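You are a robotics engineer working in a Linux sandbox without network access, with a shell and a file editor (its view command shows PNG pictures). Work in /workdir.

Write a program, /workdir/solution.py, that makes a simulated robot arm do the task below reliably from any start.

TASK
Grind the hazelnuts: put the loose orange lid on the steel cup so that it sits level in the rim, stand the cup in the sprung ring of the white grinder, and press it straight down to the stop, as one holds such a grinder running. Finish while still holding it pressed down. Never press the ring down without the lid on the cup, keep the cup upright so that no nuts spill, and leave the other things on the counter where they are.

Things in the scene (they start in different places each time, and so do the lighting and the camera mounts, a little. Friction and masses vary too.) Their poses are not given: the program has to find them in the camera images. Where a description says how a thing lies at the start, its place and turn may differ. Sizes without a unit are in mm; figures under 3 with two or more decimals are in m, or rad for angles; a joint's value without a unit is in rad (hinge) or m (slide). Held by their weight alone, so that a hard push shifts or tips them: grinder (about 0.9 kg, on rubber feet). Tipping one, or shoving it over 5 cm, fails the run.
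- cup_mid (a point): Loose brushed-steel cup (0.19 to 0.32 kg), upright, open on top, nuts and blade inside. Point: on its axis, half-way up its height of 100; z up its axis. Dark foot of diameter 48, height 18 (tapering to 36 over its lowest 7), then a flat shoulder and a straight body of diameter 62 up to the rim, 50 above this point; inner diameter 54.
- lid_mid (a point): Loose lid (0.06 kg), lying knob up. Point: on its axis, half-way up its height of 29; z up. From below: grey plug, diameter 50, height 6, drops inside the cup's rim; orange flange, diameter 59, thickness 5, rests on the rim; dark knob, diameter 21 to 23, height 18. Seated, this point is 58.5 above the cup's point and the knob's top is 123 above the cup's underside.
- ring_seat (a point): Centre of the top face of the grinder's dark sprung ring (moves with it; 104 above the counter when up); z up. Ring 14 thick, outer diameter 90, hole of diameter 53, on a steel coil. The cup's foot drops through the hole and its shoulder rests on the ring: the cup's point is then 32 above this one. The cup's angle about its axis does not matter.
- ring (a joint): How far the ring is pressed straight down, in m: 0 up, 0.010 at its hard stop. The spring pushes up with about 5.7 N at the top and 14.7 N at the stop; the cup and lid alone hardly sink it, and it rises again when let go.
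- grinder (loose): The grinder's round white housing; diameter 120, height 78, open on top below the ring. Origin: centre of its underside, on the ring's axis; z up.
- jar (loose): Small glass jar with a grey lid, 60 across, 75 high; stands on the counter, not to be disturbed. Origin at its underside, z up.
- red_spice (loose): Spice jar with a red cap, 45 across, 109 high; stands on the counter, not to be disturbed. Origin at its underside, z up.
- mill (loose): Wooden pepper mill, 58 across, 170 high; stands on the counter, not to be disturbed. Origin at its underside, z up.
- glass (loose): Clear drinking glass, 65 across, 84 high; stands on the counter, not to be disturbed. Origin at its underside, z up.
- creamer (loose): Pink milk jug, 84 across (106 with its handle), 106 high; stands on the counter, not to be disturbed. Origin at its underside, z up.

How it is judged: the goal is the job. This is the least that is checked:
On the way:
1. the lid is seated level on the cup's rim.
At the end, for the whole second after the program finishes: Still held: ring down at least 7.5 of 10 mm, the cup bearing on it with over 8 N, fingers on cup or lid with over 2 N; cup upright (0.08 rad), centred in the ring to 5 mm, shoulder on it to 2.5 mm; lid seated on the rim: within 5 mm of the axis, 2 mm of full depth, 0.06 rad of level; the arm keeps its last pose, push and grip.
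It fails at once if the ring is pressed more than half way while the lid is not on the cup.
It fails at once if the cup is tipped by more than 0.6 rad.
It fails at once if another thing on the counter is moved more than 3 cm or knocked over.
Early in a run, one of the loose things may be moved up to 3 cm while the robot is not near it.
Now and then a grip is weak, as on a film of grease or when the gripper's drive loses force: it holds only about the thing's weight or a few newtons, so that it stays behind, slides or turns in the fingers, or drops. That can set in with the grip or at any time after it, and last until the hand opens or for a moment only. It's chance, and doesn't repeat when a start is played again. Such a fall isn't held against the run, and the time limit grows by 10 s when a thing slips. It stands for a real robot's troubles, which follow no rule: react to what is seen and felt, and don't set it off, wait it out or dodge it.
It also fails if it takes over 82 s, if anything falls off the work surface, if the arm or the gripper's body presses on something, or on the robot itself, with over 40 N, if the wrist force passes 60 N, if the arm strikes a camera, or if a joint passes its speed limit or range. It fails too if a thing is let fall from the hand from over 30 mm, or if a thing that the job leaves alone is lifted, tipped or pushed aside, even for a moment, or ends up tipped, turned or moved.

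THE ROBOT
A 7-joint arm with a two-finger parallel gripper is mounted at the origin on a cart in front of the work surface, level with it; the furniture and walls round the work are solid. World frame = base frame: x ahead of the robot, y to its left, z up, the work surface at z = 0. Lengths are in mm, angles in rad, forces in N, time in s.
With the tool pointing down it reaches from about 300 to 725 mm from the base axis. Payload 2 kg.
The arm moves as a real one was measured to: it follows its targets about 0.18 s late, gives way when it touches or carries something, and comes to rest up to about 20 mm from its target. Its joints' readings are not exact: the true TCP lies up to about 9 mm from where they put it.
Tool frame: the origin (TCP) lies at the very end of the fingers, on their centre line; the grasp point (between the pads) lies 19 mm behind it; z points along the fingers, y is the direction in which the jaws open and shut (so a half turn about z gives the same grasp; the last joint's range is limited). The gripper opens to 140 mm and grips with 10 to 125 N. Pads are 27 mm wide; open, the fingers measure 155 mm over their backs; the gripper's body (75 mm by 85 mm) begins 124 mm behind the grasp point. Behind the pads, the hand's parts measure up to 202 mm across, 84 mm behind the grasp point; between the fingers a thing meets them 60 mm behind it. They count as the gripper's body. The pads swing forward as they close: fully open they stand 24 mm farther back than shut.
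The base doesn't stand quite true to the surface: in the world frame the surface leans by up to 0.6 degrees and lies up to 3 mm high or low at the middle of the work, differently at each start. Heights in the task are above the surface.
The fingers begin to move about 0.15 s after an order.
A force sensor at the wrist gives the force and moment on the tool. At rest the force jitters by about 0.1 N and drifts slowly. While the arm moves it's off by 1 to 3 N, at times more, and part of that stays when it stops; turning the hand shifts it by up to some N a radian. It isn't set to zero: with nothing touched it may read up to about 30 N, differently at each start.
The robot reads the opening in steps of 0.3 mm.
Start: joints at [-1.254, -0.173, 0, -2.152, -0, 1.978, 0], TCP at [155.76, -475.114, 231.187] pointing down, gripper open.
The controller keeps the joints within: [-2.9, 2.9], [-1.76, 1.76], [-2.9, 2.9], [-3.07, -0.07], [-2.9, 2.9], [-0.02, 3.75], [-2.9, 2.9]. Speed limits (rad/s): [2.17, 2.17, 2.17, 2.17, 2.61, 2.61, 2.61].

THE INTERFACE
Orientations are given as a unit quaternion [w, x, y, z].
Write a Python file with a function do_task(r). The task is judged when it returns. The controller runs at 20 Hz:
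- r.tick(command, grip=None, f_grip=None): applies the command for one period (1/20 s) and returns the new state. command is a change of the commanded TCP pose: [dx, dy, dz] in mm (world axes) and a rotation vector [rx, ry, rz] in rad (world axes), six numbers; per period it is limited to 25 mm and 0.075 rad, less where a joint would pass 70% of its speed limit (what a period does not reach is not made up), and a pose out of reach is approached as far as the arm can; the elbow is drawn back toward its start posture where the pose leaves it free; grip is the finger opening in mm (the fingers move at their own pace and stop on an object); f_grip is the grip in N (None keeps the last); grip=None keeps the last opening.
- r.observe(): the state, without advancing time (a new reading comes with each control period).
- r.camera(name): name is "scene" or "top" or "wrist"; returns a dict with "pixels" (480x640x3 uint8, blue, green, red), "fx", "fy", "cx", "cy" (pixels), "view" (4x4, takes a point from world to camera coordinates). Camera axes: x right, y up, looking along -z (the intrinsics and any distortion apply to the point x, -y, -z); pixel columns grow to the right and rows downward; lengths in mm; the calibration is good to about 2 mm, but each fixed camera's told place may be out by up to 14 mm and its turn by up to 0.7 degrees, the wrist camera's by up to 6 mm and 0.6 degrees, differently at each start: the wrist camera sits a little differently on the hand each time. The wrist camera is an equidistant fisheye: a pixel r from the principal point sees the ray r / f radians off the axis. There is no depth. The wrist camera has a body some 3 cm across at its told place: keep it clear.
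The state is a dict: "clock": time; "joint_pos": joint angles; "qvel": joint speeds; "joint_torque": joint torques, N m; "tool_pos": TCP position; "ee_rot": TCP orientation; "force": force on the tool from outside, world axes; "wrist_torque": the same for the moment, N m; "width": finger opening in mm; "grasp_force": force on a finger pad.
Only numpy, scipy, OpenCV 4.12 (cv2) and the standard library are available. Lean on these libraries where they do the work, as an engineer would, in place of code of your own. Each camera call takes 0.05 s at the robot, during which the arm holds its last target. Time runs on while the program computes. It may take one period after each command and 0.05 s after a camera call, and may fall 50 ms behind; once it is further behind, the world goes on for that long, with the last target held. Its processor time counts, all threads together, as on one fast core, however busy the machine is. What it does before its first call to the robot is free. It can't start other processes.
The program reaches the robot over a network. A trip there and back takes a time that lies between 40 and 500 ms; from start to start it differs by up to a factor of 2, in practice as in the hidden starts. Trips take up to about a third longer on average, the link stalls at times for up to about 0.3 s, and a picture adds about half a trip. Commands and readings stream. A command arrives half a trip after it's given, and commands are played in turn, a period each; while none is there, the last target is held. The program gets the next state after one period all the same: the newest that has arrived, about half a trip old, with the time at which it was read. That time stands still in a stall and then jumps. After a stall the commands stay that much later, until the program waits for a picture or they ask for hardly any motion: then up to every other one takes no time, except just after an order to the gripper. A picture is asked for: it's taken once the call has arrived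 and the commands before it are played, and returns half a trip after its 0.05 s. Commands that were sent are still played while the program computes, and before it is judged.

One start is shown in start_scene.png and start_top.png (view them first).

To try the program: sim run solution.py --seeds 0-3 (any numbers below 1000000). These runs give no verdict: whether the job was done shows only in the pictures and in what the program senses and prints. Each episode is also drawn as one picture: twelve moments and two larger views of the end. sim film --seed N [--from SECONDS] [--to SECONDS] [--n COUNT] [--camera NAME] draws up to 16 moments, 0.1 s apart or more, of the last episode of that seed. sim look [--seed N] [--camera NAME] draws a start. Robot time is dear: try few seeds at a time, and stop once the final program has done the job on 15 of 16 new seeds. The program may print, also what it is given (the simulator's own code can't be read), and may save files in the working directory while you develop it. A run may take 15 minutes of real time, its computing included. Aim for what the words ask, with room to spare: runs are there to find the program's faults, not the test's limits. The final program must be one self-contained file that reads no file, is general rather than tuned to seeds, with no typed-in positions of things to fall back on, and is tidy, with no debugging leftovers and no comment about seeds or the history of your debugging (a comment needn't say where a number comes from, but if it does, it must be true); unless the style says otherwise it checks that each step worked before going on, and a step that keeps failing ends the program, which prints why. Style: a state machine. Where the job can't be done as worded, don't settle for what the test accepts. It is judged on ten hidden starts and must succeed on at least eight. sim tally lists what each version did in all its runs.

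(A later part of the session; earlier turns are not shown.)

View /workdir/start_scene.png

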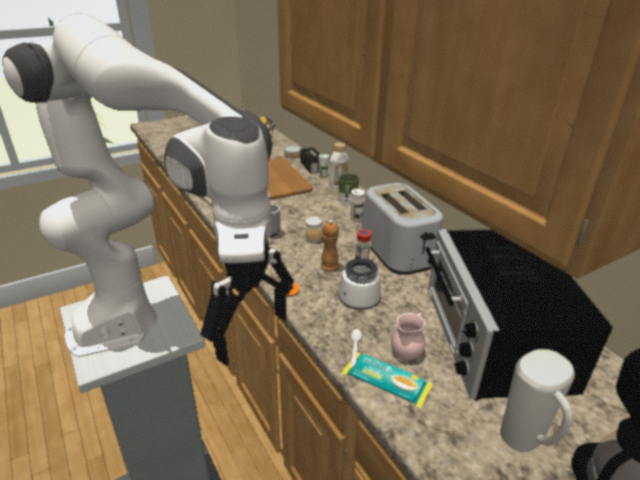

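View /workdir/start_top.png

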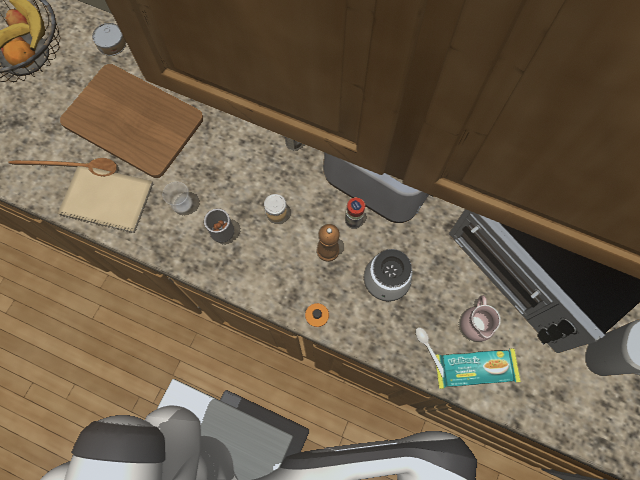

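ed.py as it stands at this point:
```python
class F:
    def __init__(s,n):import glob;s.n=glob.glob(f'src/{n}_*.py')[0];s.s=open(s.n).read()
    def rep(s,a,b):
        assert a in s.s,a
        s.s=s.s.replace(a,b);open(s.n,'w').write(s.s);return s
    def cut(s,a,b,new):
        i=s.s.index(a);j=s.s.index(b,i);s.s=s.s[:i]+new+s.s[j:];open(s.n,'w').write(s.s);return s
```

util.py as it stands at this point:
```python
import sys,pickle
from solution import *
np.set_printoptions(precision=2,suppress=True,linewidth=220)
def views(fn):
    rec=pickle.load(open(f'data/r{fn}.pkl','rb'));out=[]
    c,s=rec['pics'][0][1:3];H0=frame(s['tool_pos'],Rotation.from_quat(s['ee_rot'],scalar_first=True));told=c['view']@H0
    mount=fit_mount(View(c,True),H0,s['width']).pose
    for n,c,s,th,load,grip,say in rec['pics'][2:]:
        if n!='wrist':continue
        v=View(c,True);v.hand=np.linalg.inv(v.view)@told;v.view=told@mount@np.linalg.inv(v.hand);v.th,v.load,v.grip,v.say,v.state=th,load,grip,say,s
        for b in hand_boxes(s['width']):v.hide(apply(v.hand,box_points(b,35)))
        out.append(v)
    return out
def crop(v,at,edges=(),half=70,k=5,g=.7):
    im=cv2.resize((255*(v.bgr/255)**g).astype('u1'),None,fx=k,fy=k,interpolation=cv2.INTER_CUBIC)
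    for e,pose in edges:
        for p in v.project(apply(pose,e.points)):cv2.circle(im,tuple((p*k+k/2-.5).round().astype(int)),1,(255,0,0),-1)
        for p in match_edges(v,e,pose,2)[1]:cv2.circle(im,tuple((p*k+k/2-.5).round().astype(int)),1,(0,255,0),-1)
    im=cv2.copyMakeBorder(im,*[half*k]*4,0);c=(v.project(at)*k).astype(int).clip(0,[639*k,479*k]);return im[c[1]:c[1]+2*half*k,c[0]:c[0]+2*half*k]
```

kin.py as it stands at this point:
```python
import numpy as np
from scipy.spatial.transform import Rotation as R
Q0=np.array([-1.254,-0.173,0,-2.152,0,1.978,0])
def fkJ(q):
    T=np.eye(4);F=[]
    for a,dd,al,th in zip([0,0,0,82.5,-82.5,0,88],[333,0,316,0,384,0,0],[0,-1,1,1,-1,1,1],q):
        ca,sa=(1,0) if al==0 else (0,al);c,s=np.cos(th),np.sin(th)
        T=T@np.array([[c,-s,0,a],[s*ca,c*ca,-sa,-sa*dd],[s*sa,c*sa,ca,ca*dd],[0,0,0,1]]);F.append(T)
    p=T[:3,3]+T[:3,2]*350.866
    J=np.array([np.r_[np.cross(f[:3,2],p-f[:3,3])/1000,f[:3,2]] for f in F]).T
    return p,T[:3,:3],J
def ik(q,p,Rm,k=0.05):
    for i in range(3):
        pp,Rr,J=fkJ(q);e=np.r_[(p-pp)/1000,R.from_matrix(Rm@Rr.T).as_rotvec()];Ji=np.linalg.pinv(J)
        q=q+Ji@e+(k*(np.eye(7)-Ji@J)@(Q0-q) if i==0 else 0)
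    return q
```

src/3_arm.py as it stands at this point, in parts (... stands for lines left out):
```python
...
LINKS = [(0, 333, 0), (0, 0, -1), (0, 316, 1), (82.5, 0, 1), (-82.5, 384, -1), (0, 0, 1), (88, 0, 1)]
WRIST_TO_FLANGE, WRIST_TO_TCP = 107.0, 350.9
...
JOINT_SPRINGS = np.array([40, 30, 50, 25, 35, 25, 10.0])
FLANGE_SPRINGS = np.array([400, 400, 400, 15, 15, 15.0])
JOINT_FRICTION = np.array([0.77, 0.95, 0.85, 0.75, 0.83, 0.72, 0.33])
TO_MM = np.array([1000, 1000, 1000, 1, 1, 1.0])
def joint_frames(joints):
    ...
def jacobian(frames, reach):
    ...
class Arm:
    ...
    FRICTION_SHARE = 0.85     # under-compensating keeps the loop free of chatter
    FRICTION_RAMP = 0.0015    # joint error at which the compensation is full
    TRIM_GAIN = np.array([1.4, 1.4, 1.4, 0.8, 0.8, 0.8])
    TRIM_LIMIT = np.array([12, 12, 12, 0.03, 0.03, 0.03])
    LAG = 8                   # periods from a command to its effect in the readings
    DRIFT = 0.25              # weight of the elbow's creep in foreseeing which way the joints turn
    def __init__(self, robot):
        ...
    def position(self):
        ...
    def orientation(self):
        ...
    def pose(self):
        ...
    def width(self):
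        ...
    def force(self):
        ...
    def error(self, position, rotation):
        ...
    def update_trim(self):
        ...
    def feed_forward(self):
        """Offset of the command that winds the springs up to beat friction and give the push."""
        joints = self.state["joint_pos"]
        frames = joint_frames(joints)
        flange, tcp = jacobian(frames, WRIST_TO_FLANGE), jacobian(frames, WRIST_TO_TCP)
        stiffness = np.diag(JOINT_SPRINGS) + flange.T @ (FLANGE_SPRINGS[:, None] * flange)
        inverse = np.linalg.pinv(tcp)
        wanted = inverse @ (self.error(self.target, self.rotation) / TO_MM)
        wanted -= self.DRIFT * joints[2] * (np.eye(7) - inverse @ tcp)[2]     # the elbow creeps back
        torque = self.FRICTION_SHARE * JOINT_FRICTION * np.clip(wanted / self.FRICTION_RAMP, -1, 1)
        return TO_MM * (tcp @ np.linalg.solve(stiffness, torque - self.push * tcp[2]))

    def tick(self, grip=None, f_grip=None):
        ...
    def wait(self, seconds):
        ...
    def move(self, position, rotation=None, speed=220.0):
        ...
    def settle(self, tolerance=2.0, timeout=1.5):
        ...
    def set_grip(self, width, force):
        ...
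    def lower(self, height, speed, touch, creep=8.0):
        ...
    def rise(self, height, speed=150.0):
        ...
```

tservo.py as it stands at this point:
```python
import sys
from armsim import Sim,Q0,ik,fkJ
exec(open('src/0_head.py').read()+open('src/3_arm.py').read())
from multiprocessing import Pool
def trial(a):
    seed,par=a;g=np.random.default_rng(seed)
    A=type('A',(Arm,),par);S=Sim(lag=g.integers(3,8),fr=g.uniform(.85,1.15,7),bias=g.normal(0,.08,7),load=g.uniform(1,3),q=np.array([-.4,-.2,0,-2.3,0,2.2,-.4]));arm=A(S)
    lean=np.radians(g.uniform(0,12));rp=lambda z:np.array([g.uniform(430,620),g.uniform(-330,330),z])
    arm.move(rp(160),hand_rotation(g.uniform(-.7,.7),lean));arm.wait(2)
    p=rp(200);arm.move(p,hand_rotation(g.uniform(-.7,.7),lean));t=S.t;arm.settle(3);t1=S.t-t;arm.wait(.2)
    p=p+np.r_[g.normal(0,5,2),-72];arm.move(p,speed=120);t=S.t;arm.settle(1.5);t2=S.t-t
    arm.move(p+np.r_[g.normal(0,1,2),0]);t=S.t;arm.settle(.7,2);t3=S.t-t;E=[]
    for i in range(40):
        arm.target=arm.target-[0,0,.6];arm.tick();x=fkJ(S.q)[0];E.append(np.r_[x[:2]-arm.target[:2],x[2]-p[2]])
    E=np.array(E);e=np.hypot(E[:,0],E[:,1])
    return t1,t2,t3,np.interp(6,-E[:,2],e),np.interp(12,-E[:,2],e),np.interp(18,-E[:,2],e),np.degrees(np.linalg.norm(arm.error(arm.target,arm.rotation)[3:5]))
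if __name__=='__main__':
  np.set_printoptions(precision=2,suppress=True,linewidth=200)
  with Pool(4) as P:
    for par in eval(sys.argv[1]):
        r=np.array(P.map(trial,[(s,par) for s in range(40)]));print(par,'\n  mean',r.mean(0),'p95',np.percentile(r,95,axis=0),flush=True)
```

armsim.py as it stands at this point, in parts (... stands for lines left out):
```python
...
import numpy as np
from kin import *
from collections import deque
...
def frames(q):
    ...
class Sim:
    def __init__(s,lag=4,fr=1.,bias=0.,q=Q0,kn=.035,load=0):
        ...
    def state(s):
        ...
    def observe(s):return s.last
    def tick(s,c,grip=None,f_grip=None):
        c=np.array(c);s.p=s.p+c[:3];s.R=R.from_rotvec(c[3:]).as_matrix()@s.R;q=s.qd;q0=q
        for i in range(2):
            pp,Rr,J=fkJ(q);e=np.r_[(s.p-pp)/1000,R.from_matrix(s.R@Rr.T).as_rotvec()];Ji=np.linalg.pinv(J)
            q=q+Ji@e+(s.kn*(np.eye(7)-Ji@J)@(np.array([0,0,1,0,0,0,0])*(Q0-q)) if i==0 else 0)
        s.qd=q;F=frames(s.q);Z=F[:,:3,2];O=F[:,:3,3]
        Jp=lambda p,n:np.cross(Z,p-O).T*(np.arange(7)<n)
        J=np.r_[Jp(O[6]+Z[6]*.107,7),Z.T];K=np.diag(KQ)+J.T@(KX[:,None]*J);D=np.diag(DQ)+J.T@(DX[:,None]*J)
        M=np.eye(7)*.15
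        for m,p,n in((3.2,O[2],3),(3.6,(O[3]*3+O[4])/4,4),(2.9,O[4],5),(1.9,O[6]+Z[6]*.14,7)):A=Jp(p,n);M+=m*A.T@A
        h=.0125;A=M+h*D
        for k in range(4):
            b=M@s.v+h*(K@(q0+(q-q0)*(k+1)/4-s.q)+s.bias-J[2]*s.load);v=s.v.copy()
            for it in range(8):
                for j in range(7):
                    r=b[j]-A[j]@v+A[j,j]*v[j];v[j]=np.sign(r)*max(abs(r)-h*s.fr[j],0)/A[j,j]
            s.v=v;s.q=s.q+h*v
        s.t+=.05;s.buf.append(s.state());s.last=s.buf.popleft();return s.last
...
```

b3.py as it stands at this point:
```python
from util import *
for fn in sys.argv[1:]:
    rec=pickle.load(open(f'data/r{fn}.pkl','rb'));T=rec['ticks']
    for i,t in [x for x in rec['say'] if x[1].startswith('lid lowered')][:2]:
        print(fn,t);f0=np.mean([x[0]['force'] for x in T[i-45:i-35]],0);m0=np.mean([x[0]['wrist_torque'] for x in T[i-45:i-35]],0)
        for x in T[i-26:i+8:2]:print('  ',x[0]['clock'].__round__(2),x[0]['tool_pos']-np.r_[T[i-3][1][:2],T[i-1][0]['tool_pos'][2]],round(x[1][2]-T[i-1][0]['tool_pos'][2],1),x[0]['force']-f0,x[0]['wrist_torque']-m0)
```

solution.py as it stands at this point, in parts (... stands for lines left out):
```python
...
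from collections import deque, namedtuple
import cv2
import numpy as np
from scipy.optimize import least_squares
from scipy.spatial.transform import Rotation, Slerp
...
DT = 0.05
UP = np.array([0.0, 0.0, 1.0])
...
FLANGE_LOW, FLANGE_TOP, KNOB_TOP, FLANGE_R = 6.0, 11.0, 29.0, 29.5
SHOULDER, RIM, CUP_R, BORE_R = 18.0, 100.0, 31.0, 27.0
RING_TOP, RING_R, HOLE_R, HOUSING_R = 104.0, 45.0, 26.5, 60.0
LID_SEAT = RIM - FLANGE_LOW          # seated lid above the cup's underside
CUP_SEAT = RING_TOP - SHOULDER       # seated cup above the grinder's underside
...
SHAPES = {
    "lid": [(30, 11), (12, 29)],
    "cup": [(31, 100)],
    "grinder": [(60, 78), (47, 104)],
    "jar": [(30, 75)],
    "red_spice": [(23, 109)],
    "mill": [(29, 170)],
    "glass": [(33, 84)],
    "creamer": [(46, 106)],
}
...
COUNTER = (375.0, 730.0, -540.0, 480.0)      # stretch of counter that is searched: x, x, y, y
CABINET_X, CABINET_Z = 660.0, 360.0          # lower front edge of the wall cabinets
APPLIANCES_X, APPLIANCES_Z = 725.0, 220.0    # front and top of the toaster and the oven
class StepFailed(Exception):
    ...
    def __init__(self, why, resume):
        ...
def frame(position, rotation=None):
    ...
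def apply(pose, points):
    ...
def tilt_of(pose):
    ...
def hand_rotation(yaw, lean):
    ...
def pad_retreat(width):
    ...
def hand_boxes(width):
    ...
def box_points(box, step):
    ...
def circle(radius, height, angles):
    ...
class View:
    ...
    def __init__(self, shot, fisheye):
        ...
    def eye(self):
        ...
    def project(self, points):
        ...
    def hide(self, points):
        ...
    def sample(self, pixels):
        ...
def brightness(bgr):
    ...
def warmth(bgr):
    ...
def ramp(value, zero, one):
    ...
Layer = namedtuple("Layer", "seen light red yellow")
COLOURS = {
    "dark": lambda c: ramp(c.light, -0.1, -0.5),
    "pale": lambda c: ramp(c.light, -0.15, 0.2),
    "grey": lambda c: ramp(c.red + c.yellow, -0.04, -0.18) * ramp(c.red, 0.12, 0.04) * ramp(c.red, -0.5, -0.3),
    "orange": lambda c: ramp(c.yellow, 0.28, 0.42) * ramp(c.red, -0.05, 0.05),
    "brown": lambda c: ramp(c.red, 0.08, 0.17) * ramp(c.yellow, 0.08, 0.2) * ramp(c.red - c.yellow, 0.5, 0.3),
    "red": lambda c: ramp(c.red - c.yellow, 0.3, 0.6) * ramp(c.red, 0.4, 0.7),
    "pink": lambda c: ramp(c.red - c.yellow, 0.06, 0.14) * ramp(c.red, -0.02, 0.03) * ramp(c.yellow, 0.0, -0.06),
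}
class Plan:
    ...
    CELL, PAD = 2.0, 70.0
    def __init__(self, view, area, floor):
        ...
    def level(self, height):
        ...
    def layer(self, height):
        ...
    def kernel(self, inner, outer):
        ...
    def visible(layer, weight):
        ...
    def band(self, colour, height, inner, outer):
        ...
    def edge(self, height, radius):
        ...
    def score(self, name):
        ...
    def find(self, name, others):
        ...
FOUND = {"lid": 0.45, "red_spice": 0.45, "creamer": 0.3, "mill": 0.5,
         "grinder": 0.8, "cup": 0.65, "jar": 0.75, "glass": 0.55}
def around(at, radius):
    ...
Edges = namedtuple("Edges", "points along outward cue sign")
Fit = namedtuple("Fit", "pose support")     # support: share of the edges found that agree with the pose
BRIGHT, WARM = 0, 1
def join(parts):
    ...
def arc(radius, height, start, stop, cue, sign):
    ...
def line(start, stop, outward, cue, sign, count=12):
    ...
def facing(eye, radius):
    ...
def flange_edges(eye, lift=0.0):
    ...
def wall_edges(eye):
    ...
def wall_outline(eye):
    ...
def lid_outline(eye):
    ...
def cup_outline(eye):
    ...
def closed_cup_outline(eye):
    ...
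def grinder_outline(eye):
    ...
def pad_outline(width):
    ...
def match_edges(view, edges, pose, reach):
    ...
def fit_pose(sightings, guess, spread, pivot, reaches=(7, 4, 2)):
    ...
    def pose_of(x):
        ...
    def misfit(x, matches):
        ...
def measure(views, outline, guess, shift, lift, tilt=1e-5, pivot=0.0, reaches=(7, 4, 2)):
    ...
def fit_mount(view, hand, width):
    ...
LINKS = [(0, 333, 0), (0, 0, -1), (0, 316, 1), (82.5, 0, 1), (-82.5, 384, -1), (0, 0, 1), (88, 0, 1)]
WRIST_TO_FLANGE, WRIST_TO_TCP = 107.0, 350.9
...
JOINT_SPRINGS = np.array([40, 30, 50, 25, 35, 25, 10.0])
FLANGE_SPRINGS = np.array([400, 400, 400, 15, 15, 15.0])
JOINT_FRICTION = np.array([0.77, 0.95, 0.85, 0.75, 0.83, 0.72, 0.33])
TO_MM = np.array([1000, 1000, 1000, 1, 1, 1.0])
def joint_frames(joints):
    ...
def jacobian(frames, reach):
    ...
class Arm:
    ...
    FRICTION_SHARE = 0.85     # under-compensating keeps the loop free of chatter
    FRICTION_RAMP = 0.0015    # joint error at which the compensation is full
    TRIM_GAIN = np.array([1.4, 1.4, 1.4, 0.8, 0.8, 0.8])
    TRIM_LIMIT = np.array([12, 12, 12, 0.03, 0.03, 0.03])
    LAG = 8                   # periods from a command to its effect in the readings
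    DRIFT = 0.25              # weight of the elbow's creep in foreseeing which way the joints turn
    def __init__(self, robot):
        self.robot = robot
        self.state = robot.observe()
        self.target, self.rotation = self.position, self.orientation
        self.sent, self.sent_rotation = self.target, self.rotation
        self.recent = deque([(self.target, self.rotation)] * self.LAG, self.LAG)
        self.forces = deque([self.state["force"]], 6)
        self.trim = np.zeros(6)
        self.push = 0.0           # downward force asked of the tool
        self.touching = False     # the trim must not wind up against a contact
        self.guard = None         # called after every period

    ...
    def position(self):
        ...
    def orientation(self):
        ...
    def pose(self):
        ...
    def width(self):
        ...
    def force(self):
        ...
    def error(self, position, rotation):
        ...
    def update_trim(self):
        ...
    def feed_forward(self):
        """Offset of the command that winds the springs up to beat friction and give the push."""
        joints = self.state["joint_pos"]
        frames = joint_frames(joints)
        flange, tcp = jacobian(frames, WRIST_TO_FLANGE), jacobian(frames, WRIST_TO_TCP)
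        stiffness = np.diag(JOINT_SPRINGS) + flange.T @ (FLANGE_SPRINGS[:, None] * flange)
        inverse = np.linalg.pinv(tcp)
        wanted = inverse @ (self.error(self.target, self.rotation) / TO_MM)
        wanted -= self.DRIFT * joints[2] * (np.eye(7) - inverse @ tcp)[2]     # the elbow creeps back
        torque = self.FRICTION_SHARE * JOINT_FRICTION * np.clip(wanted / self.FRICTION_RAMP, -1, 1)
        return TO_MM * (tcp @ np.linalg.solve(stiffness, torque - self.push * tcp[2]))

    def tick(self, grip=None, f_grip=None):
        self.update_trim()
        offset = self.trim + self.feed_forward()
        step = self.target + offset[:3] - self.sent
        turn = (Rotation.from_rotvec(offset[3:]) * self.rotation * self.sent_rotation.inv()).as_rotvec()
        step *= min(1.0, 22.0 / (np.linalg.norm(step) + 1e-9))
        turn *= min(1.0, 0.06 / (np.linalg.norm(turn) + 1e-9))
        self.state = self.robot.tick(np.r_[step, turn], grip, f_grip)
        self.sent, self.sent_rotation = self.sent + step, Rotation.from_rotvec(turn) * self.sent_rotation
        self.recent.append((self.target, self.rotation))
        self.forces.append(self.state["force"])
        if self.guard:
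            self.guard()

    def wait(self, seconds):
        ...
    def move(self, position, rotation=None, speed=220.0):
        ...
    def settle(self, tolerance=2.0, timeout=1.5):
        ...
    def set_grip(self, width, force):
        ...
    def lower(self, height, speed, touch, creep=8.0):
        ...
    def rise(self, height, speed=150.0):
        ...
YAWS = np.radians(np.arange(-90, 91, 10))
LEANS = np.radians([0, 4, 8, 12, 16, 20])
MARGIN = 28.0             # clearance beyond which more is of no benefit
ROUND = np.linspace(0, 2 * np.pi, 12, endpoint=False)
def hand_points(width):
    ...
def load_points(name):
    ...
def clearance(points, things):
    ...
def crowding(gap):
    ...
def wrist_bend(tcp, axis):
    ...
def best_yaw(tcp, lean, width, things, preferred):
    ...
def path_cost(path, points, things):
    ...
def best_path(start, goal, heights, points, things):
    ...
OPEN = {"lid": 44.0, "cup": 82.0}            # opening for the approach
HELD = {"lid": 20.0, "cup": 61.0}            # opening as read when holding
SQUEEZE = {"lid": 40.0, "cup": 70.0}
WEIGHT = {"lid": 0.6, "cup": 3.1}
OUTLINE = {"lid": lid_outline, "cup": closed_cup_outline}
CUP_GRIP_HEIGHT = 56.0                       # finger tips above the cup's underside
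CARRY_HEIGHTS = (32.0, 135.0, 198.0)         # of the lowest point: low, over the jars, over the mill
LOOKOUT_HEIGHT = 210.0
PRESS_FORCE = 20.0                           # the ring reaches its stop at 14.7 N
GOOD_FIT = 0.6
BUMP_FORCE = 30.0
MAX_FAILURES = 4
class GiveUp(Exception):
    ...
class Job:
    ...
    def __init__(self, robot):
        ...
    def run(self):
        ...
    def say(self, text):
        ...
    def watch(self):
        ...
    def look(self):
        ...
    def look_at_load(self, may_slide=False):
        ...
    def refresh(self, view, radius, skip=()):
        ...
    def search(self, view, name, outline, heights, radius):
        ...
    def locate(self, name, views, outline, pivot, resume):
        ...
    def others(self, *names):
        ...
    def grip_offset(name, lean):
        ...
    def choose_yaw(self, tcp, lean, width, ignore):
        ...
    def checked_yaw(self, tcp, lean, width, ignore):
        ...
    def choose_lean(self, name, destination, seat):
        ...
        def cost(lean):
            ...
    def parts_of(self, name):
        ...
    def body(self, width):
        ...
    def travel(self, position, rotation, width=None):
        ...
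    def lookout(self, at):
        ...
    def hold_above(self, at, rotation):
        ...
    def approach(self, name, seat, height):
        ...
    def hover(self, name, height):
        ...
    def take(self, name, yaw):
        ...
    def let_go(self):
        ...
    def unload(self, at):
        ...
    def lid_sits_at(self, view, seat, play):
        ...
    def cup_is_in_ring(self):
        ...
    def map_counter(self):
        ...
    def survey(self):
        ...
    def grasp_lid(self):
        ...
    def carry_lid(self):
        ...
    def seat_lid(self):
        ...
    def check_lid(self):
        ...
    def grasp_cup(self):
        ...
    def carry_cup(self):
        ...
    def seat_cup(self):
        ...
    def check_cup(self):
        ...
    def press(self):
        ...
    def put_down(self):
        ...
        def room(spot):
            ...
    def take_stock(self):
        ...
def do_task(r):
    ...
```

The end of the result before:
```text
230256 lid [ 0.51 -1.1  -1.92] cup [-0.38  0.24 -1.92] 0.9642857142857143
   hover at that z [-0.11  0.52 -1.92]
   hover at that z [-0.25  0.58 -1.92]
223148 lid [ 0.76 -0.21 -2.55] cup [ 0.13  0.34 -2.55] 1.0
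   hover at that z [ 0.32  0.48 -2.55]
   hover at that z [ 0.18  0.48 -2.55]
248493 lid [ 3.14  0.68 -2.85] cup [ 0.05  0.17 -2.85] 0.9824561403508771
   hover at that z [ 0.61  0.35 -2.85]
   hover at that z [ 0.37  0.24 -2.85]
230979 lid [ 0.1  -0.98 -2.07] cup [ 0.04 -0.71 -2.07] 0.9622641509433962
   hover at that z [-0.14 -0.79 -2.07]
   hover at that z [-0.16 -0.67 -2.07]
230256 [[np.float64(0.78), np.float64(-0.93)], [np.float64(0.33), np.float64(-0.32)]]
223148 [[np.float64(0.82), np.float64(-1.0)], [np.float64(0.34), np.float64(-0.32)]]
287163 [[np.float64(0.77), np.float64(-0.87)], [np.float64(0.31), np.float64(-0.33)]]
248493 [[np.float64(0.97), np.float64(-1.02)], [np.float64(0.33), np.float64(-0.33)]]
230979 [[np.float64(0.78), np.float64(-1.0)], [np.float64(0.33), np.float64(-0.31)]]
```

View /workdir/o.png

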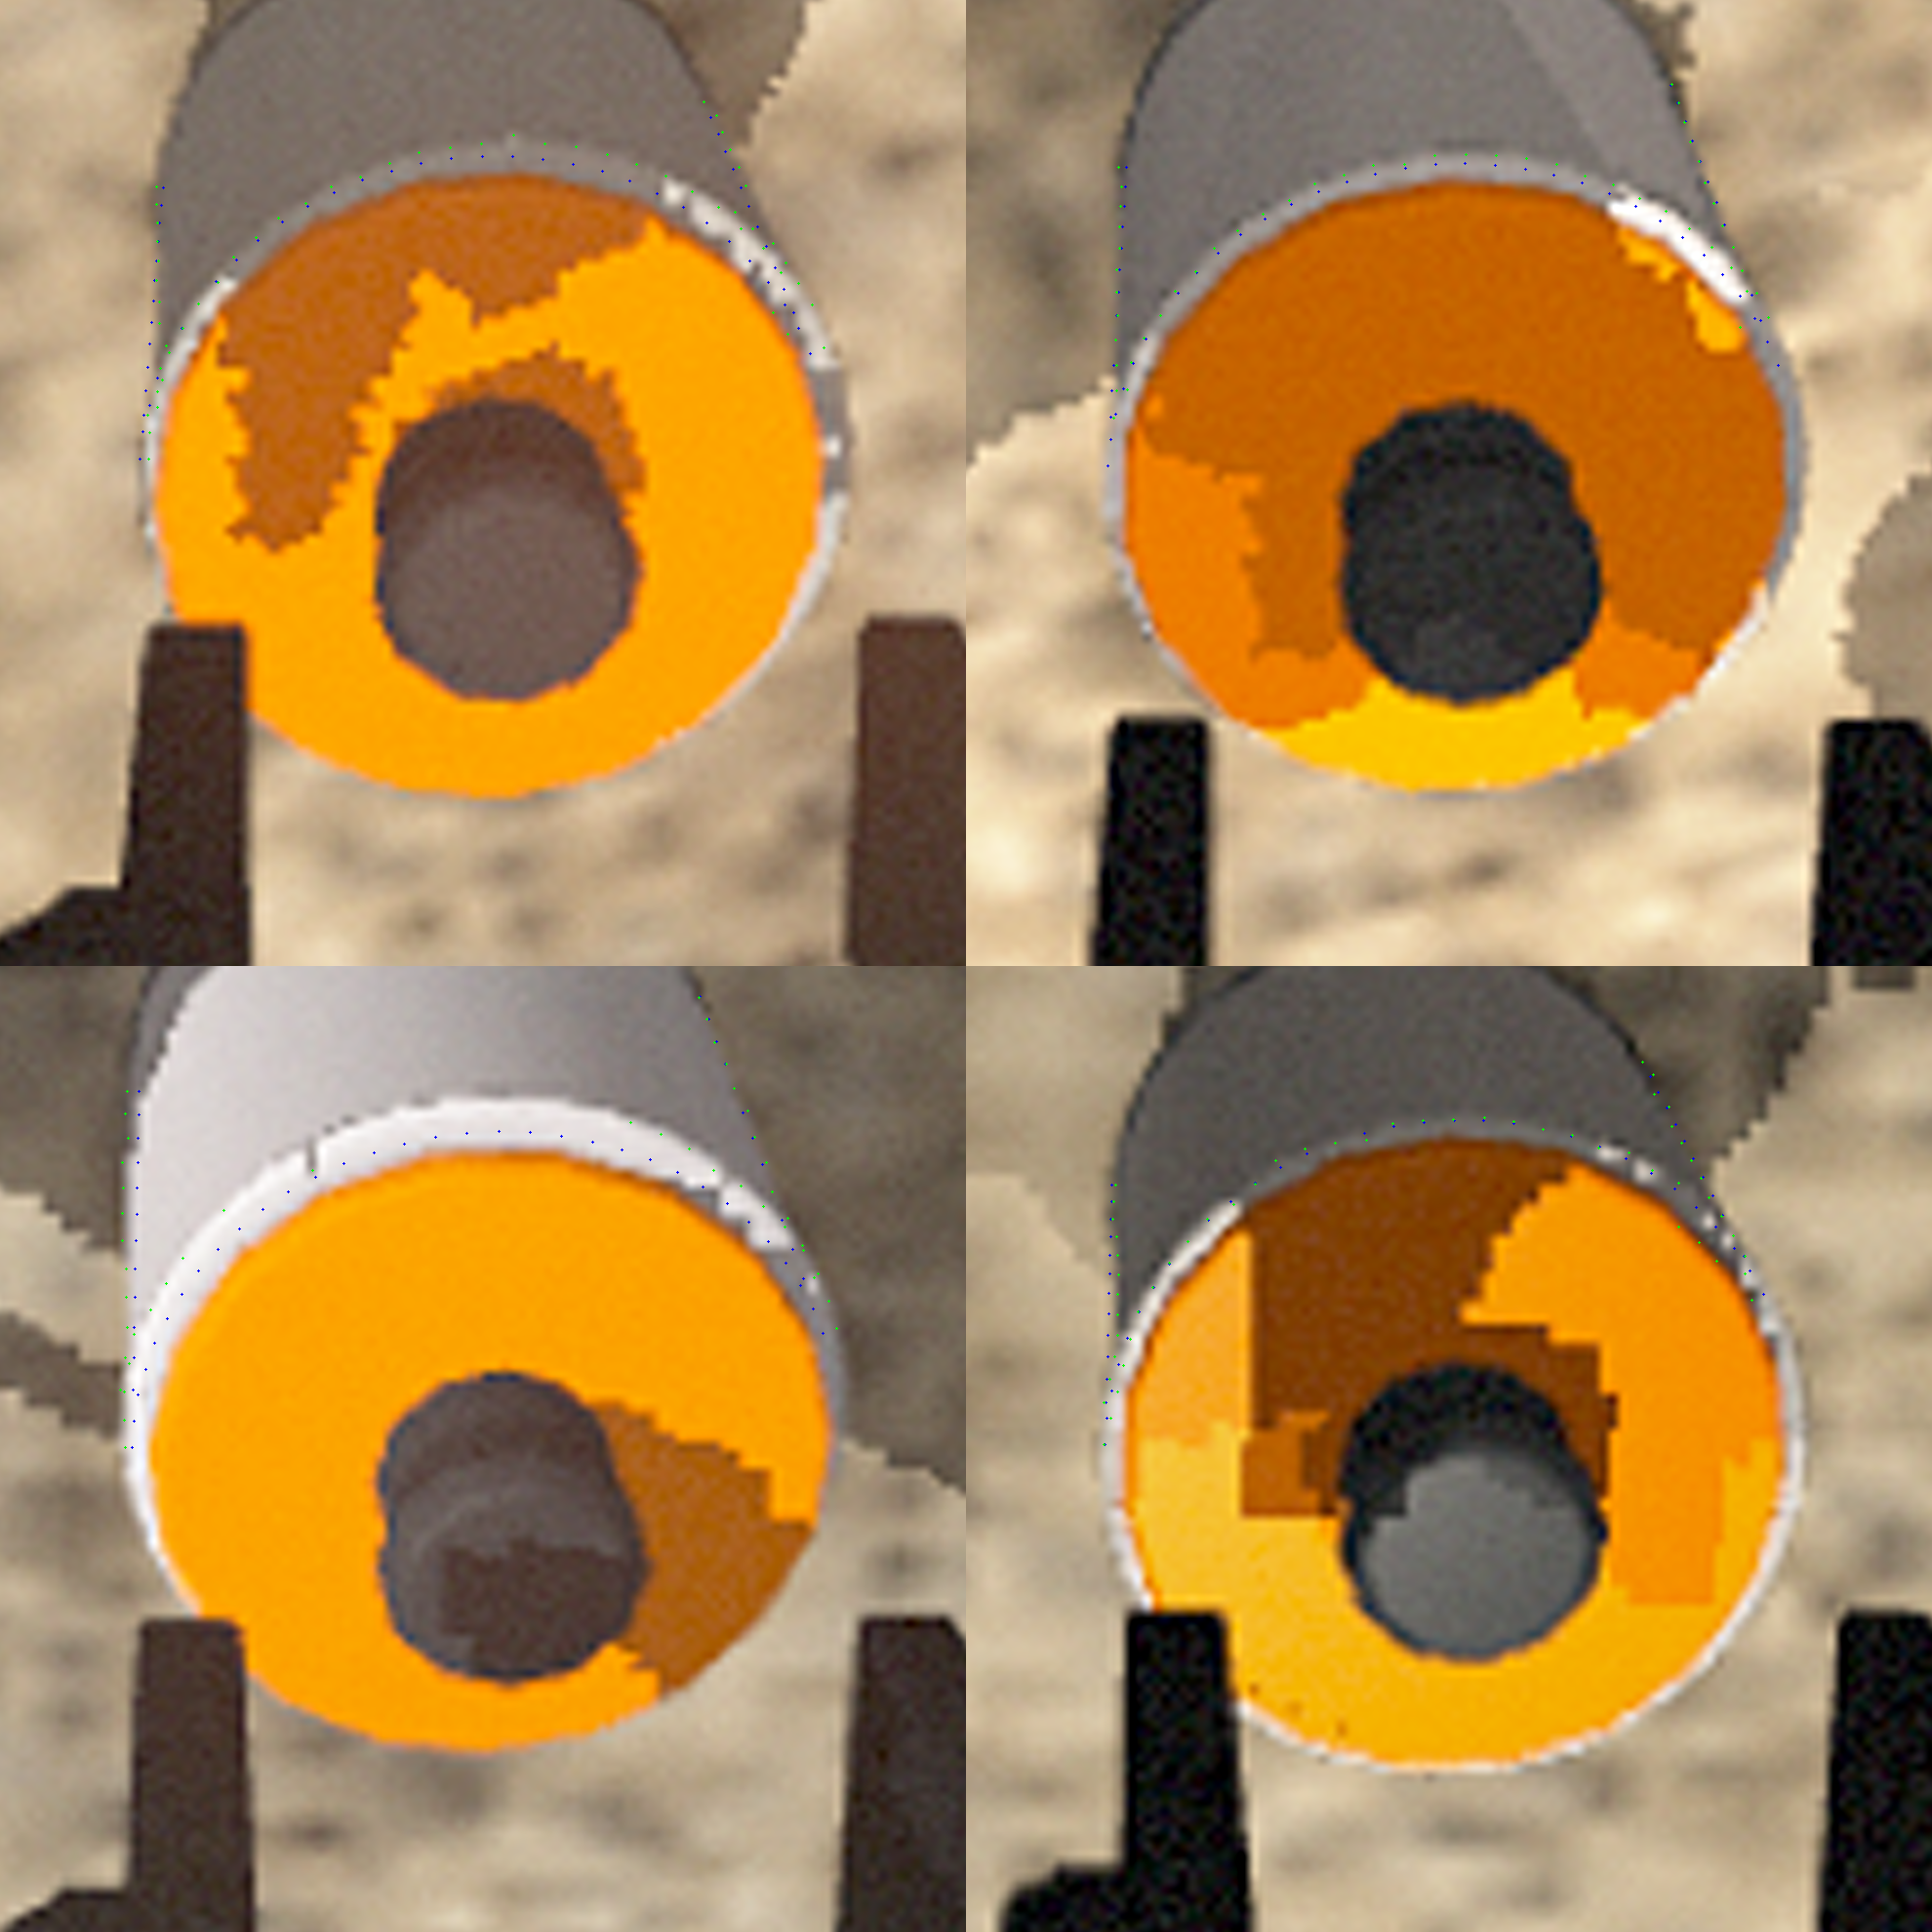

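```bash
cd /workdir; python3 - <<'E'
from ed import F
a=F(3)
a.cut("        wanted = inverse @ (self.error","        return TO_MM",'''        planned = inverse @ (np.r_[self.target - self.recent[0][0], 0, 0, 0] / TO_MM)
        planned -= self.DRIFT * joints[2] * (np.eye(7) - inverse @ tcp)[2]     # the elbow creeps back
        error = self.error(*self.recent[0])
        wanted = np.clip(planned / self.PLAN_RAMP, -1, 1) + self.ERROR_SHARE * np.clip(inverse @ (error / TO_MM) / self.FRICTION_RAMP, -1, 1)
        wanted = np.clip(wanted, -1, 1) if self.MODE else np.clip((planned + inverse @ (error / TO_MM)) / self.FRICTION_RAMP, -1, 1)
        torque = self.FRICTION_SHARE * JOINT_FRICTION * wanted
''').rep("    LAG = 8 ","    MODE=0;PLAN_RAMP=.002;ERROR_SHARE=.6\n    LAG = 8 ")
E
cat > tservo.py <<'E'
import sys
from armsim import Sim,Q0,ik,fkJ
exec(open('src/0_head.py').read()+open('src/3_arm.py').read())
from multiprocessing import Pool
def trial(a):
    seed,par=a;g=np.random.default_rng(seed)
    A=type('A',(Arm,),par);S=Sim(lag=g.integers(3,8),fr=g.uniform(.85,1.2,7),bias=g.normal(0,.08,7),load=g.uniform(1,3),q=np.array([-.4,-.2,0,-2.3,0,2.2,-.4]));arm=A(S)
    lean=np.radians(g.uniform(4,18));rp=lambda z:np.array([g.uniform(430,620),g.uniform(-330,330),z])
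    arm.move(rp(160),hand_rotation(g.uniform(-.7,.7),lean));arm.wait(1)
    p=rp(150);arm.move(p,hand_rotation(g.uniform(-.5,.5),lean));t=S.t;arm.settle(3);t1=S.t-t
    p=p+[0,g.choice([-70,70]),-10];arm.move(p);t=S.t;arm.settle(1.5);t2=S.t-t;out=[]
    for rep in range(2):
        arm.move(p+np.r_[g.normal(0,.7,2),0]);E=[];tick=S.tick
        def tk(*a):
            s=tick(*a);x=fkJ(S.q)[0];E.append(np.r_[x[:2]-arm.target[:2],p[2]-x[2]]);return s
        S.tick=tk;arm.lower(p[2]-H-9,SP,5,creep=6);S.tick=tick
        E=np.array(E);e=np.hypot(E[:,0],E[:,1]);out+=[e[(E[:,2]>H-1.5)&(E[:,2]<H+1.5)].max(),e[E[:,2]>H].max()]
        arm.rise(p[2]);arm.settle(1.5)
    return [t1,t2]+out
H,SP=22,15
if __name__=='__main__':
  np.set_printoptions(precision=2,suppress=True,linewidth=200)
  with Pool(4) as P:
    for par in eval(sys.argv[1]):
        r=np.array(P.map(trial,[(s,par) for s in range(60)]));print(par,'\n  mean',r.mean(0),'p90',np.percentile(r,90,axis=0),'max',r.max(0)[2:],flush=True)
E
OMP_NUM_THREADS=1 python3 tservo.py "[{},{'FRICTION_SHARE':.7},{'FRICTION_RAMP':.004},{'MODE':1},{'MODE':1,'ERROR_SHARE':.4},{'MODE':1,'FRICTION_RAMP':.003},{'MODE':1,'PLAN_RAMP':.0007,'FRICTION_RAMP':.003}]"
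```

```text
{} 
  mean [0.53 1.15 0.28 0.35 0.49 0.54] p90 [0.85 1.5  0.59 0.8  1.01 1.08] max [0.9  1.09 1.62 1.4 ]
{'FRICTION_SHARE': 0.7} 
  mean [0.58 1.16 0.4  0.43 0.93 0.88] p90 [1.05 1.5  0.85 0.89 1.89 1.72] max [1.37 1.37 3.61 3.15]
{'FRICTION_RAMP': 0.004} 
  mean [0.54 1.16 0.36 0.47 0.56 0.72] p90 [0.85 1.5  0.65 0.75 1.05 1.04] max [1.06 1.06 2.05 1.7 ]
{'MODE': 1} 
  mean [0.69 1.21 0.88 0.97 1.27 1.56] p90 [1.31 1.5  1.45 1.71 2.67 2.62] max [2.19 2.28 3.48 3.3 ]
{'MODE': 1, 'ERROR_SHARE': 0.4} 
  mean [0.72 1.27 0.79 0.79 1.17 1.51] p90 [1.5  1.5  1.32 1.24 2.17 2.15] max [1.67 1.56 3.12 3.2 ]
{'MODE': 1, 'FRICTION_RAMP': 0.003} 
  mean [0.67 1.19 0.74 0.8  1.24 1.48] p90 [1.31 1.5  1.17 1.29 2.23 2.41] max [1.82 1.78 3.31 3.24]
{'MODE': 1, 'PLAN_RAMP': 0.0007, 'FRICTION_RAMP': 0.003} 
  mean [0.69 1.23 0.77 0.85 1.27 1.58] p90 [1.41 1.5  1.16 1.32 2.57 2.46] max [2.55 2.32 3.23 3.38]
```

```bash
cd /workdir; cat > b5.py <<'E'
from util import *
rec=pickle.load(open(f'data/r248493.pkl','rb'));T=rec['ticks'];i=[x for x in rec['say'] if x[1].startswith('lid lowered')][1][0]
for x in T[i-62:i]:print(x[0]['clock'].__round__(2),x[0]['tool_pos']-x[1],x[2]-x[1],x[4][:3],(x[0]['qvel']*1000).round(),x[0]['joint_pos'][2].round(3))
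E
python3 b5.py
```

```text
21.98 [-0.34  1.01 -0.36] [3.71 0.7  3.52] [-0.11  0.42  3.12] [-1. -1.  2. -2. -2. -1. -1.] -0.004
22.02 [-0.28  1.11  0.41] [ 4.29 -0.25  4.68] [-0.09  0.35  3.13] [-2. -3.  1. -1.  3.  0.  2.] -0.004
22.07 [-0.26  1.16  1.15] [ 6.11 -3.46  3.92] [-0.07  0.27  3.13] [-1.  2.  0.  2.  1. -1. -1.] -0.004
22.12 [-0.26  1.15  1.9 ] [ 5.44 -2.59  3.57] [-0.04  0.19  3.13] [ 1. -2. -4. -2.  1. -3. -1.] -0.004
22.17 [-0.26  1.15  2.63] [ 4.83 -1.63  3.21] [-0.02  0.12  3.13] [-3. -0.  1.  1. -1. -0. -2.] -0.004
22.23 [-0.29  1.09  3.4 ] [ 3.96 -1.09  2.8 ] [-0.    0.04  3.13] [-1. -0. -2.  1. -3. -4. -1.] -0.004
22.27 [-0.41  0.91  4.12] [ 4.   -1.13  2.8 ] [ 0.02 -0.04  3.13] [-11.  -1.  -1.  -2.   0.   2.   2.] -0.004
22.32 [-0.59  0.65  4.76] [ 4.13 -1.06  2.8 ] [ 0.05 -0.1   3.13] [-25.   5.   9.  -3.   3.   1.   0.] -0.004
22.37 [-0.77  0.4   5.3 ] [ 4.38 -0.8   2.81] [ 0.09 -0.14  3.13] [-29.   9.  22.  -9.   1.  15.  -0.] -0.003
22.43 [-1.07  0.14  5.49] [ 4.72 -0.42  2.81] [ 0.15 -0.17  3.13] [-29.   8.  23. -26.  -1.  31.   2.] -0.002
22.48 [-1.37  0.03  5.52] [ 5.05 -0.05  2.82] [ 0.22 -0.18  3.13] [-30.   8.  24. -30.   3.  36.   2.] -0.001
22.52 [-1.58  0.01  5.58] [5.41 0.35 2.82] [ 0.32 -0.18  3.13] [-22.  12.  20. -29.   2.  36.  -4.] 0.0
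22.57 [-1.74  0.11  5.28] [5.64 0.54 2.81] [ 0.43 -0.19  3.13] [-15.  16.  22. -23.  -3.  39.   1.] 0.002
22.62 [-1.7   0.3   5.14] [5.82 0.64 2.8 ] [ 0.55 -0.19  3.13] [ -8.  20.  20. -20.  -3.  40.  -2.] 0.003
22.68 [-1.52  0.62  5.01] [5.92 0.62 2.8 ] [ 0.67 -0.22  3.13] [ -0.  23.  21. -18.   2.  43.  -0.] 0.004
22.72 [-1.28  0.93  5.05] [5.85 0.34 2.79] [ 0.77 -0.26  3.13] [ -4.  21.  21. -13.   2.  42.   4.] 0.004
22.77 [-0.89  1.41  4.84] [ 5.62 -0.17  2.78] [ 0.86 -0.32  3.13] [  5.  22.  21. -12.   1.  44.   2.] 0.006
22.81 [-0.66  1.65  5.08] [ 5.38 -0.71  2.77] [ 0.93 -0.42  3.13] [ -1.  21.  15. -15.   0.  38.   2.] 0.006
22.88 [-0.28  2.01  4.81] [ 4.89 -1.58  2.75] [ 0.97 -0.54  3.13] [ -1.  24.  15. -10.  -3.  37.   1.] 0.007
22.93 [-0.1   2.13  4.79] [ 4.67 -2.06  2.75] [ 0.99 -0.68  3.13] [-2. 25.  9. -9. -2. 35.  0.] 0.008
22.98 [-0.05  2.04  4.8 ] [ 4.21 -2.88  2.73] [ 1.   -0.83  3.13] [-11.  21.   5.  -9.   3.  31.   2.] 0.008
23.02 [-0.15  1.75  4.8 ] [ 4.03 -3.28  2.73] [ 1.   -0.97  3.13] [-10.  26.   4.  -9.  -2.  32.  -1.] 0.009
23.07 [-0.39  1.24  4.8 ] [ 4.04 -3.41  2.73] [ 1.01 -1.09  3.13] [-21.  24.   6.  -6.  -1.  26.   2.] 0.009
23.12 [-0.71  0.59  4.82] [ 4.25 -3.24  2.74] [ 1.04 -1.18  3.13] [-23.  26.   0.  -7.   0.  28.  -9.] 0.009
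23.18 [-1.12 -0.17  4.83] [ 4.68 -2.74  2.75] [ 1.09 -1.22  3.13] [-26.  24.   3.  -5.  -2.  26. -18.] 0.009
23.23 [-1.53 -0.93  4.82] [ 5.27 -2.    2.77] [ 1.17 -1.21  3.13] [-28.  27.   2.  -8.   1.  26. -13.] 0.009
23.27 [-1.89 -1.63  4.83] [ 5.99 -1.08  2.78] [ 1.28 -1.15  3.13] [-24.  28.   5.  -4.  -2.  29. -16.] 0.009
23.32 [-2.1  -2.1   4.83] [ 6.68 -0.18  2.79] [ 1.41 -1.03  3.13] [-20.  23.  13.  -8.  -1.  31. -12.] 0.01
23.38 [-2.11 -2.28  4.83] [7.09 0.33 2.78] [ 1.56 -0.88  3.13] [-11.  25.  19. -12.   2.  33.  -7.] 0.011
23.43 [-1.9  -2.13  4.83] [7.26 0.51 2.78] [ 1.7  -0.72  3.13] [ -7.  22.  21. -11.   3.  38.   1.] 0.012
23.48 [-1.46 -1.66  4.84] [7.4  0.67 2.78] [ 1.84 -0.58  3.13] [  0.  24.  30. -10.   0.  41.   1.] 0.013
23.52 [-0.86 -0.91  4.84] [7.53 0.82 2.78] [ 1.94 -0.46  3.13] [ -0.  26.  31. -11.   1.  43.  -1.] 0.014
23.57 [-0.21 -0.07  4.72] [7.6  0.9  2.68] [ 2.   -0.4   3.13] [ -3.  25.  38. -15.  -1.  46.  -0.] 0.016
23.62 [0.27 0.57 4.64] [ 6.93 -0.05  2.56] [ 2.01 -0.39  3.13] [  3.  24.  31. -10.   1.  40.   1.] 0.017
23.68 [0.79 1.29 4.22] [ 6.06 -1.29  2.45] [ 1.99 -0.43  3.13] [  1.  23.  23. -16.  -4.  38.  -1.] 0.019
23.73 [1.09 1.69 3.84] [ 5.37 -2.28  2.35] [ 1.94 -0.52  3.13] [  3.  22.  14. -15.  -2.  40.   2.] 0.02
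23.77 [1.23 1.85 3.49] [ 4.7  -3.23  2.34] [ 1.86 -0.64  3.13] [  2.  22.   2. -11.   3.  33.  -1.] 0.02
23.82 [1.15 1.77 3.14] [ 4.45 -3.59  2.34] [ 1.78 -0.77  3.13] [ -6.  22.   0. -12.  -1.  30.   3.] 0.02
23.88 [0.89 1.42 2.83] [ 4.32 -3.78  2.34] [ 1.7  -0.89  3.13] [-16.  20.  -0. -10.   1.  26.   1.] 0.02
23.93 [0.46 0.77 2.6 ] [ 4.23 -3.9   2.34] [ 1.63 -0.99  3.13] [-24.  15.   3.  -3.  -4.  18.  -6.] 0.02
23.98 [ 0.07 -0.04  2.67] [ 4.17 -3.99  2.34] [ 1.6  -1.05  3.13] [-28.   9.  -2.   1.  -1.  10. -13.] 0.02
24.01 [-0.22 -0.56  2.86] [ 4.43 -3.62  2.33] [ 1.6  -1.04  3.13] [-29.  11.   2.  -0.   1.   9. -13.] 0.02
24.07 [-0.81 -1.54  2.84] [ 5.1  -2.64  2.35] [ 1.61 -1.01  3.13] [-22.   8.   0.  -2.   4.  10. -12.] 0.02
24.12 [-1.18 -2.12  2.91] [ 5.59 -1.94  2.36] [ 1.67 -0.9   3.13] [-19.  12.   4.  -6.   2.  12. -17.] 0.02
24.18 [-1.43 -2.49  2.92] [ 6.52 -0.6   2.38] [ 1.75 -0.75  3.13] [-12.  11.   2.  -4.   5.  18. -10.] 0.02
24.23 [-1.5  -2.66  2.95] [6.96 0.07 2.39] [ 1.85 -0.57  3.13] [-8. 13.  9. -6.  1. 18. -3.] 0.021
24.27 [-1.38 -2.49  2.95] [7.23 0.48 2.41] [ 1.96 -0.39  3.13] [  3.  10.  16. -10.   3.  26.  -1.] 0.021
24.32 [-0.98 -1.98  2.99] [7.38 0.73 2.41] [ 2.05 -0.21  3.13] [  1.   7.  27. -12.   5.  27.   1.] 0.022
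24.38 [-0.38 -1.14  2.99] [7.34 0.72 2.4 ] [ 2.12 -0.08  3.13] [  2.  12.  37. -10.   8.  31.  -1.] 0.024
24.43 [ 0.33 -0.2   3.02] [7.04 0.35 2.36] [2.15 0.   3.13] [-0. 13. 38. -9.  8. 35. -1.] 0.026
24.48 [1.02 0.69 2.65] [ 6.49 -0.39  1.92] [2.13 0.02 3.13] [ 1. 12. 31. -9.  5. 30.  1.] 0.027
24.52 [1.33 1.27 2.25] [ 5.65 -1.53  1.89] [ 2.05 -0.03  3.13] [  0.  11.  20. -10.  -1.  22.  -1.] 0.028
24.57 [1.41 1.71 1.63] [ 5.34 -1.91  1.9 ] [ 1.96 -0.12  3.13] [  0.   8.   8. -12.   1.  19.  -0.] 0.029
24.62 [1.33 1.71 1.15] [ 5.09 -2.21  1.91] [ 1.86 -0.24  3.13] [ 2. 10. -2. -6.  1. 40.  0.] 0.029
24.68 [1.42 1.34 1.12] [ 4.87 -2.5   1.91] [ 1.77 -0.36  3.13] [-9.  1.  0. -3.  2. 10. -2.] 0.029
24.73 [1.31 0.97 1.16] [ 4.59 -2.49  2.42] [ 1.67 -0.45  3.13] [-13.  -2.   0.  -2.  -2.   2.   0.] 0.029
24.76 [1.16 0.66 1.18] [ 2.56 -0.61  2.79] [ 1.58 -0.52  3.07] [-19.  -2.  -4.  -2.   2.  -1.  -2.] 0.029
24.82 [0.79 0.07 1.14] [ 2.14 -0.06  2.74] [ 1.5  -0.57  2.99] [-18.   1.  -1.  -1.  -0.  -2.  -3.] 0.029
24.87 [ 0.42 -0.41  1.06] [2.13 0.11 2.64] [ 1.44 -0.57  2.91] [-19.  -1.  -0.  -2.  -0.  -1.  -5.] 0.029
24.93 [ 0.08 -0.93  1.01] [2.39 0.44 2.6 ] [ 1.41 -0.54  2.84] [-15.  -1.   1.  -1.  -3.   1.  -3.] 0.029
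24.96 [-0.08 -1.18  1.  ] [2.84 0.64 2.58] [ 1.41 -0.48  2.77] [-8. -1.  1. -0. -3.  0. -1.] 0.029
25.02 [-0.28 -1.48  0.98] [2.98 0.62 2.54] [ 1.41 -0.4   2.7 ] [-5.  0. -2. -2. -1. -0.  0.] 0.029
```

```bash
cd /workdir; python3 - <<'E'
from ed import F
a=F(3)
a.cut("        planned = inverse @","        return TO_MM",'''        wanted = inverse @ (self.error(self.target, self.rotation) / TO_MM)
        wanted -= self.DRIFT * joints[2] * (np.eye(7) - inverse @ tcp)[2]     # the elbow creeps back
        torque = self.FRICTION_SHARE * JOINT_FRICTION * np.clip(wanted / self.FRICTION_RAMP, -1, 1)
''').rep("    MODE=0;PLAN_RAMP=.002;ERROR_SHARE=.6\n","")
E
sed -i 's/fr=g.uniform(.85,1.2,7)/fr=g.uniform(.75,1.15,7)*[1.05,1,.9,1,1,1,1]/; s/lag=g.integers(3,8)/lag=g.integers(4,9)/; s/g.uniform(430,620),g.uniform(-330,330)/g.uniform(450,620),g.uniform(-350,350)/' tservo.py
cat >> tservo.py <<'E'
E
sed -i 's/^H,SP=22,15/H,SP=22,15\nA=np.array\nsh=lambda a,b=.85:A([a,.85,a,.85,b,.85,b])\nrp_=lambda a,b=.0015:A([a,.0015,a,.0015,b,.0015,b])/' tservo.py
OMP_NUM_THREADS=1 python3 tservo.py "[{},{'FRICTION_SHARE':sh(.6)},{'FRICTION_SHARE':sh(.4)},{'FRICTION_RAMP':rp_(.004)},{'FRICTION_RAMP':rp_(.008)},{'FRICTION_RAMP':rp_(.005),'DRIFT':.6},{'FRICTION_RAMP':rp_(.005),'DRIFT':.1},{'FRICTION_RAMP':rp_(.004),'TRIM_GAIN':A([1.,1.,1.4,.6,.6,.6])}]"
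```

```text
{} 
  mean [0.59 1.21 0.35 0.43 0.44 0.53] p90 [0.85 1.5  0.7  0.86 0.98 0.98] max [1.09 1.17 1.31 1.53]
{'FRICTION_SHARE': array([0.6 , 0.85, 0.6 , 0.85, 0.85, 0.85, 0.85])} 
  mean [0.55 1.19 0.38 0.46 0.54 0.59] p90 [0.8  1.5  0.73 0.8  1.12 1.03] max [1.07 1.56 3.37 2.67]
{'FRICTION_SHARE': array([0.4 , 0.85, 0.4 , 0.85, 0.85, 0.85, 0.85])} 
  mean [0.55 1.12 0.38 0.48 0.58 0.64] p90 [0.81 1.5  0.76 0.81 1.33 1.19] max [1.46 1.87 4.01 3.97]
{'FRICTION_RAMP': array([0., 0., 0., 0., 0., 0., 0.])} 
  mean [0.6  1.22 0.34 0.39 0.59 0.63] p90 [0.95 1.5  0.68 0.66 1.12 1.13] max [1.11 0.96 2.7  2.47]
{'FRICTION_RAMP': array([0.01, 0.  , 0.01, 0.  , 0.  , 0.  , 0.  ])} 
  mean [0.6  1.2  0.36 0.42 0.62 0.68] p90 [0.9  1.5  0.7  0.68 1.11 1.35] max [1.41 1.04 3.27 3.27]
{'FRICTION_RAMP': array([0.01, 0.  , 0.01, 0.  , 0.  , 0.  , 0.  ]), 'DRIFT': 0.6} 
  mean [0.59 1.13 0.37 0.43 0.56 0.61] p90 [0.95 1.5  0.73 0.82 1.13 1.24] max [1.34 1.21 2.5  1.96]
{'FRICTION_RAMP': array([0.01, 0.  , 0.01, 0.  , 0.  , 0.  , 0.  ]), 'DRIFT': 0.1} 
  mean [0.65 1.25 0.44 0.59 0.68 0.72] p90 [0.95 1.5  0.81 0.94 1.4  1.39] max [1.07 1.54 3.17 3.07]
{'FRICTION_RAMP': array([0., 0., 0., 0., 0., 0., 0.]), 'TRIM_GAIN': array([1. , 1. , 1.4, 0.6, 0.6, 0.6])} 
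  mean [0.59 1.17 0.39 0.38 0.58 0.63] p90 [0.9  1.5  0.76 0.73 1.31 1.3 ] max [1.29 1.15 3.   2.82]
```

```bash
cd /workdir; python3 - <<'E'
from ed import F
a=F(3)
a.rep("        wanted -= self.DRIFT * joints[2] * (np.eye(7) - inverse @ tcp)[2]     # the elbow creeps back\n","        wanted += (np.eye(7) - inverse @ tcp) @ (self.CREEP*(joints - self.postures[0])-self.DRIFT*joints[2]*np.eye(7)[2])     # the elbow keeps creeping\n")
a.rep("        self.trim = np.zeros(6)\n","        self.postures = deque([self.state[\"joint_pos\"]], self.LAG)\n        self.trim = np.zeros(6)\n").rep("        self.forces.append(self.state[\"force\"])\n","        self.forces.append(self.state[\"force\"])\n        self.postures.append(self.state[\"joint_pos\"])\n").rep("    LAG = 8 ","    CREEP=0\n    LAG = 8 ")
s=open('armsim.py').read().replace("np.array([0,0,1,0,0,0,0])*(Q0-q)","s.w*(Q0-q)").replace("s.kn=kn;","s.kn=kn;s.w=np.array([0,1,1,1,1,1,0]);");open('armsim.py','w').write(s)
E
cat > b6.py <<'E'
from util import *
from armsim import Sim
from kin import fkJ
# which posture rule explains the elbow's real motion?
for w,kn in(([0,0,1,0,0,0,0],.035),([0,1,1,1,1,1,0],.03),([0,1,1,1,0,1,0],.035),([0,1,1,1,0,0,0],.035)):
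  o=[]
  for fn in(248493,223148):
    T=pickle.load(open(f'data/r{fn}.pkl','rb'))['ticks'];Q=np.array([t[0]['joint_pos'] for t in T]);from armsim import Q0
    e=[]
    for i in range(0,len(Q)-10,10):
        J=fkJ(Q[i])[2];n=np.linalg.svd(J)[2][-1];e.append((n@(Q[i+10]-Q[i]),10*kn*n@(np.array(w)*(Q0-Q[i]))))
    e=np.array(e);o.append(np.corrcoef(e.T)[0,1])
  print(w,o)
E
python3 b6.py; OMP_NUM_THREADS=1 python3 tservo.py "[{},{'CREEP':2,'DRIFT':0},{'CREEP':2,'DRIFT':0,'FRICTION_RAMP':rp_(.003)},{'CREEP':4,'DRIFT':0,'FRICTION_RAMP':rp_(.005)},{'CREEP':1,'DRIFT':0,'FRICTION_RAMP':rp_(.005)},{'CREEP':2,'DRIFT':0,'FRICTION_RAMP':rp_(.004,.003)}]"
```

```text
[0, 0, 1, 0, 0, 0, 0] [np.float64(0.8936659013812153), np.float64(0.894706700552611)]
[0, 1, 1, 1, 1, 1, 0] [np.float64(0.9130799527158943), np.float64(0.9407746039063986)]
[0, 1, 1, 1, 0, 1, 0] [np.float64(0.8760847669160923), np.float64(0.8740760989269959)]
[0, 1, 1, 1, 0, 0, 0] [np.float64(0.8924582532717966), np.float64(0.8950588149195793)]
{} 
  mean [0.61 1.24 0.43 0.53 0.76 0.81] p90 [0.86 1.5  0.79 0.9  2.03 1.97] max [2.63 2.63 3.18 3.4 ]
{'CREEP': 2, 'DRIFT': 0} 
  mean [0.56 1.14 0.45 0.53 0.7  0.88] p90 [0.81 1.5  1.   1.01 1.4  1.69] max [1.95 2.03 2.69 2.85]
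{'CREEP': 2, 'DRIFT': 0, 'FRICTION_RAMP': array([0., 0., 0., 0., 0., 0., 0.])} 
  mean [0.56 1.15 0.39 0.44 0.65 0.73] p90 [0.81 1.5  0.76 0.88 1.23 1.35] max [1.64 1.64 2.79 2.85]
{'CREEP': 4, 'DRIFT': 0, 'FRICTION_RAMP': array([0.01, 0.  , 0.01, 0.  , 0.  , 0.  , 0.  ])} 
  mean [0.56 1.16 0.33 0.41 0.8  0.83] p90 [0.85 1.5  0.72 0.83 1.82 1.88] max [1.25 1.66 4.39 3.46]
{'CREEP': 1, 'DRIFT': 0, 'FRICTION_RAMP': array([0.01, 0.  , 0.01, 0.  , 0.  , 0.  , 0.  ])} 
  mean [0.62 1.2  0.42 0.53 0.6  0.66] p90 [0.9  1.5  0.81 1.09 1.25 1.23] max [1.28 1.63 3.18 2.91]
{'CREEP': 2, 'DRIFT': 0, 'FRICTION_RAMP': array([0., 0., 0., 0., 0., 0., 0.])} 
  mean [0.57 1.15 0.34 0.41 0.62 0.67] p90 [0.85 1.5  0.63 0.63 1.27 1.2 ] max [1.43 1.43 3.19 2.8 ]
```

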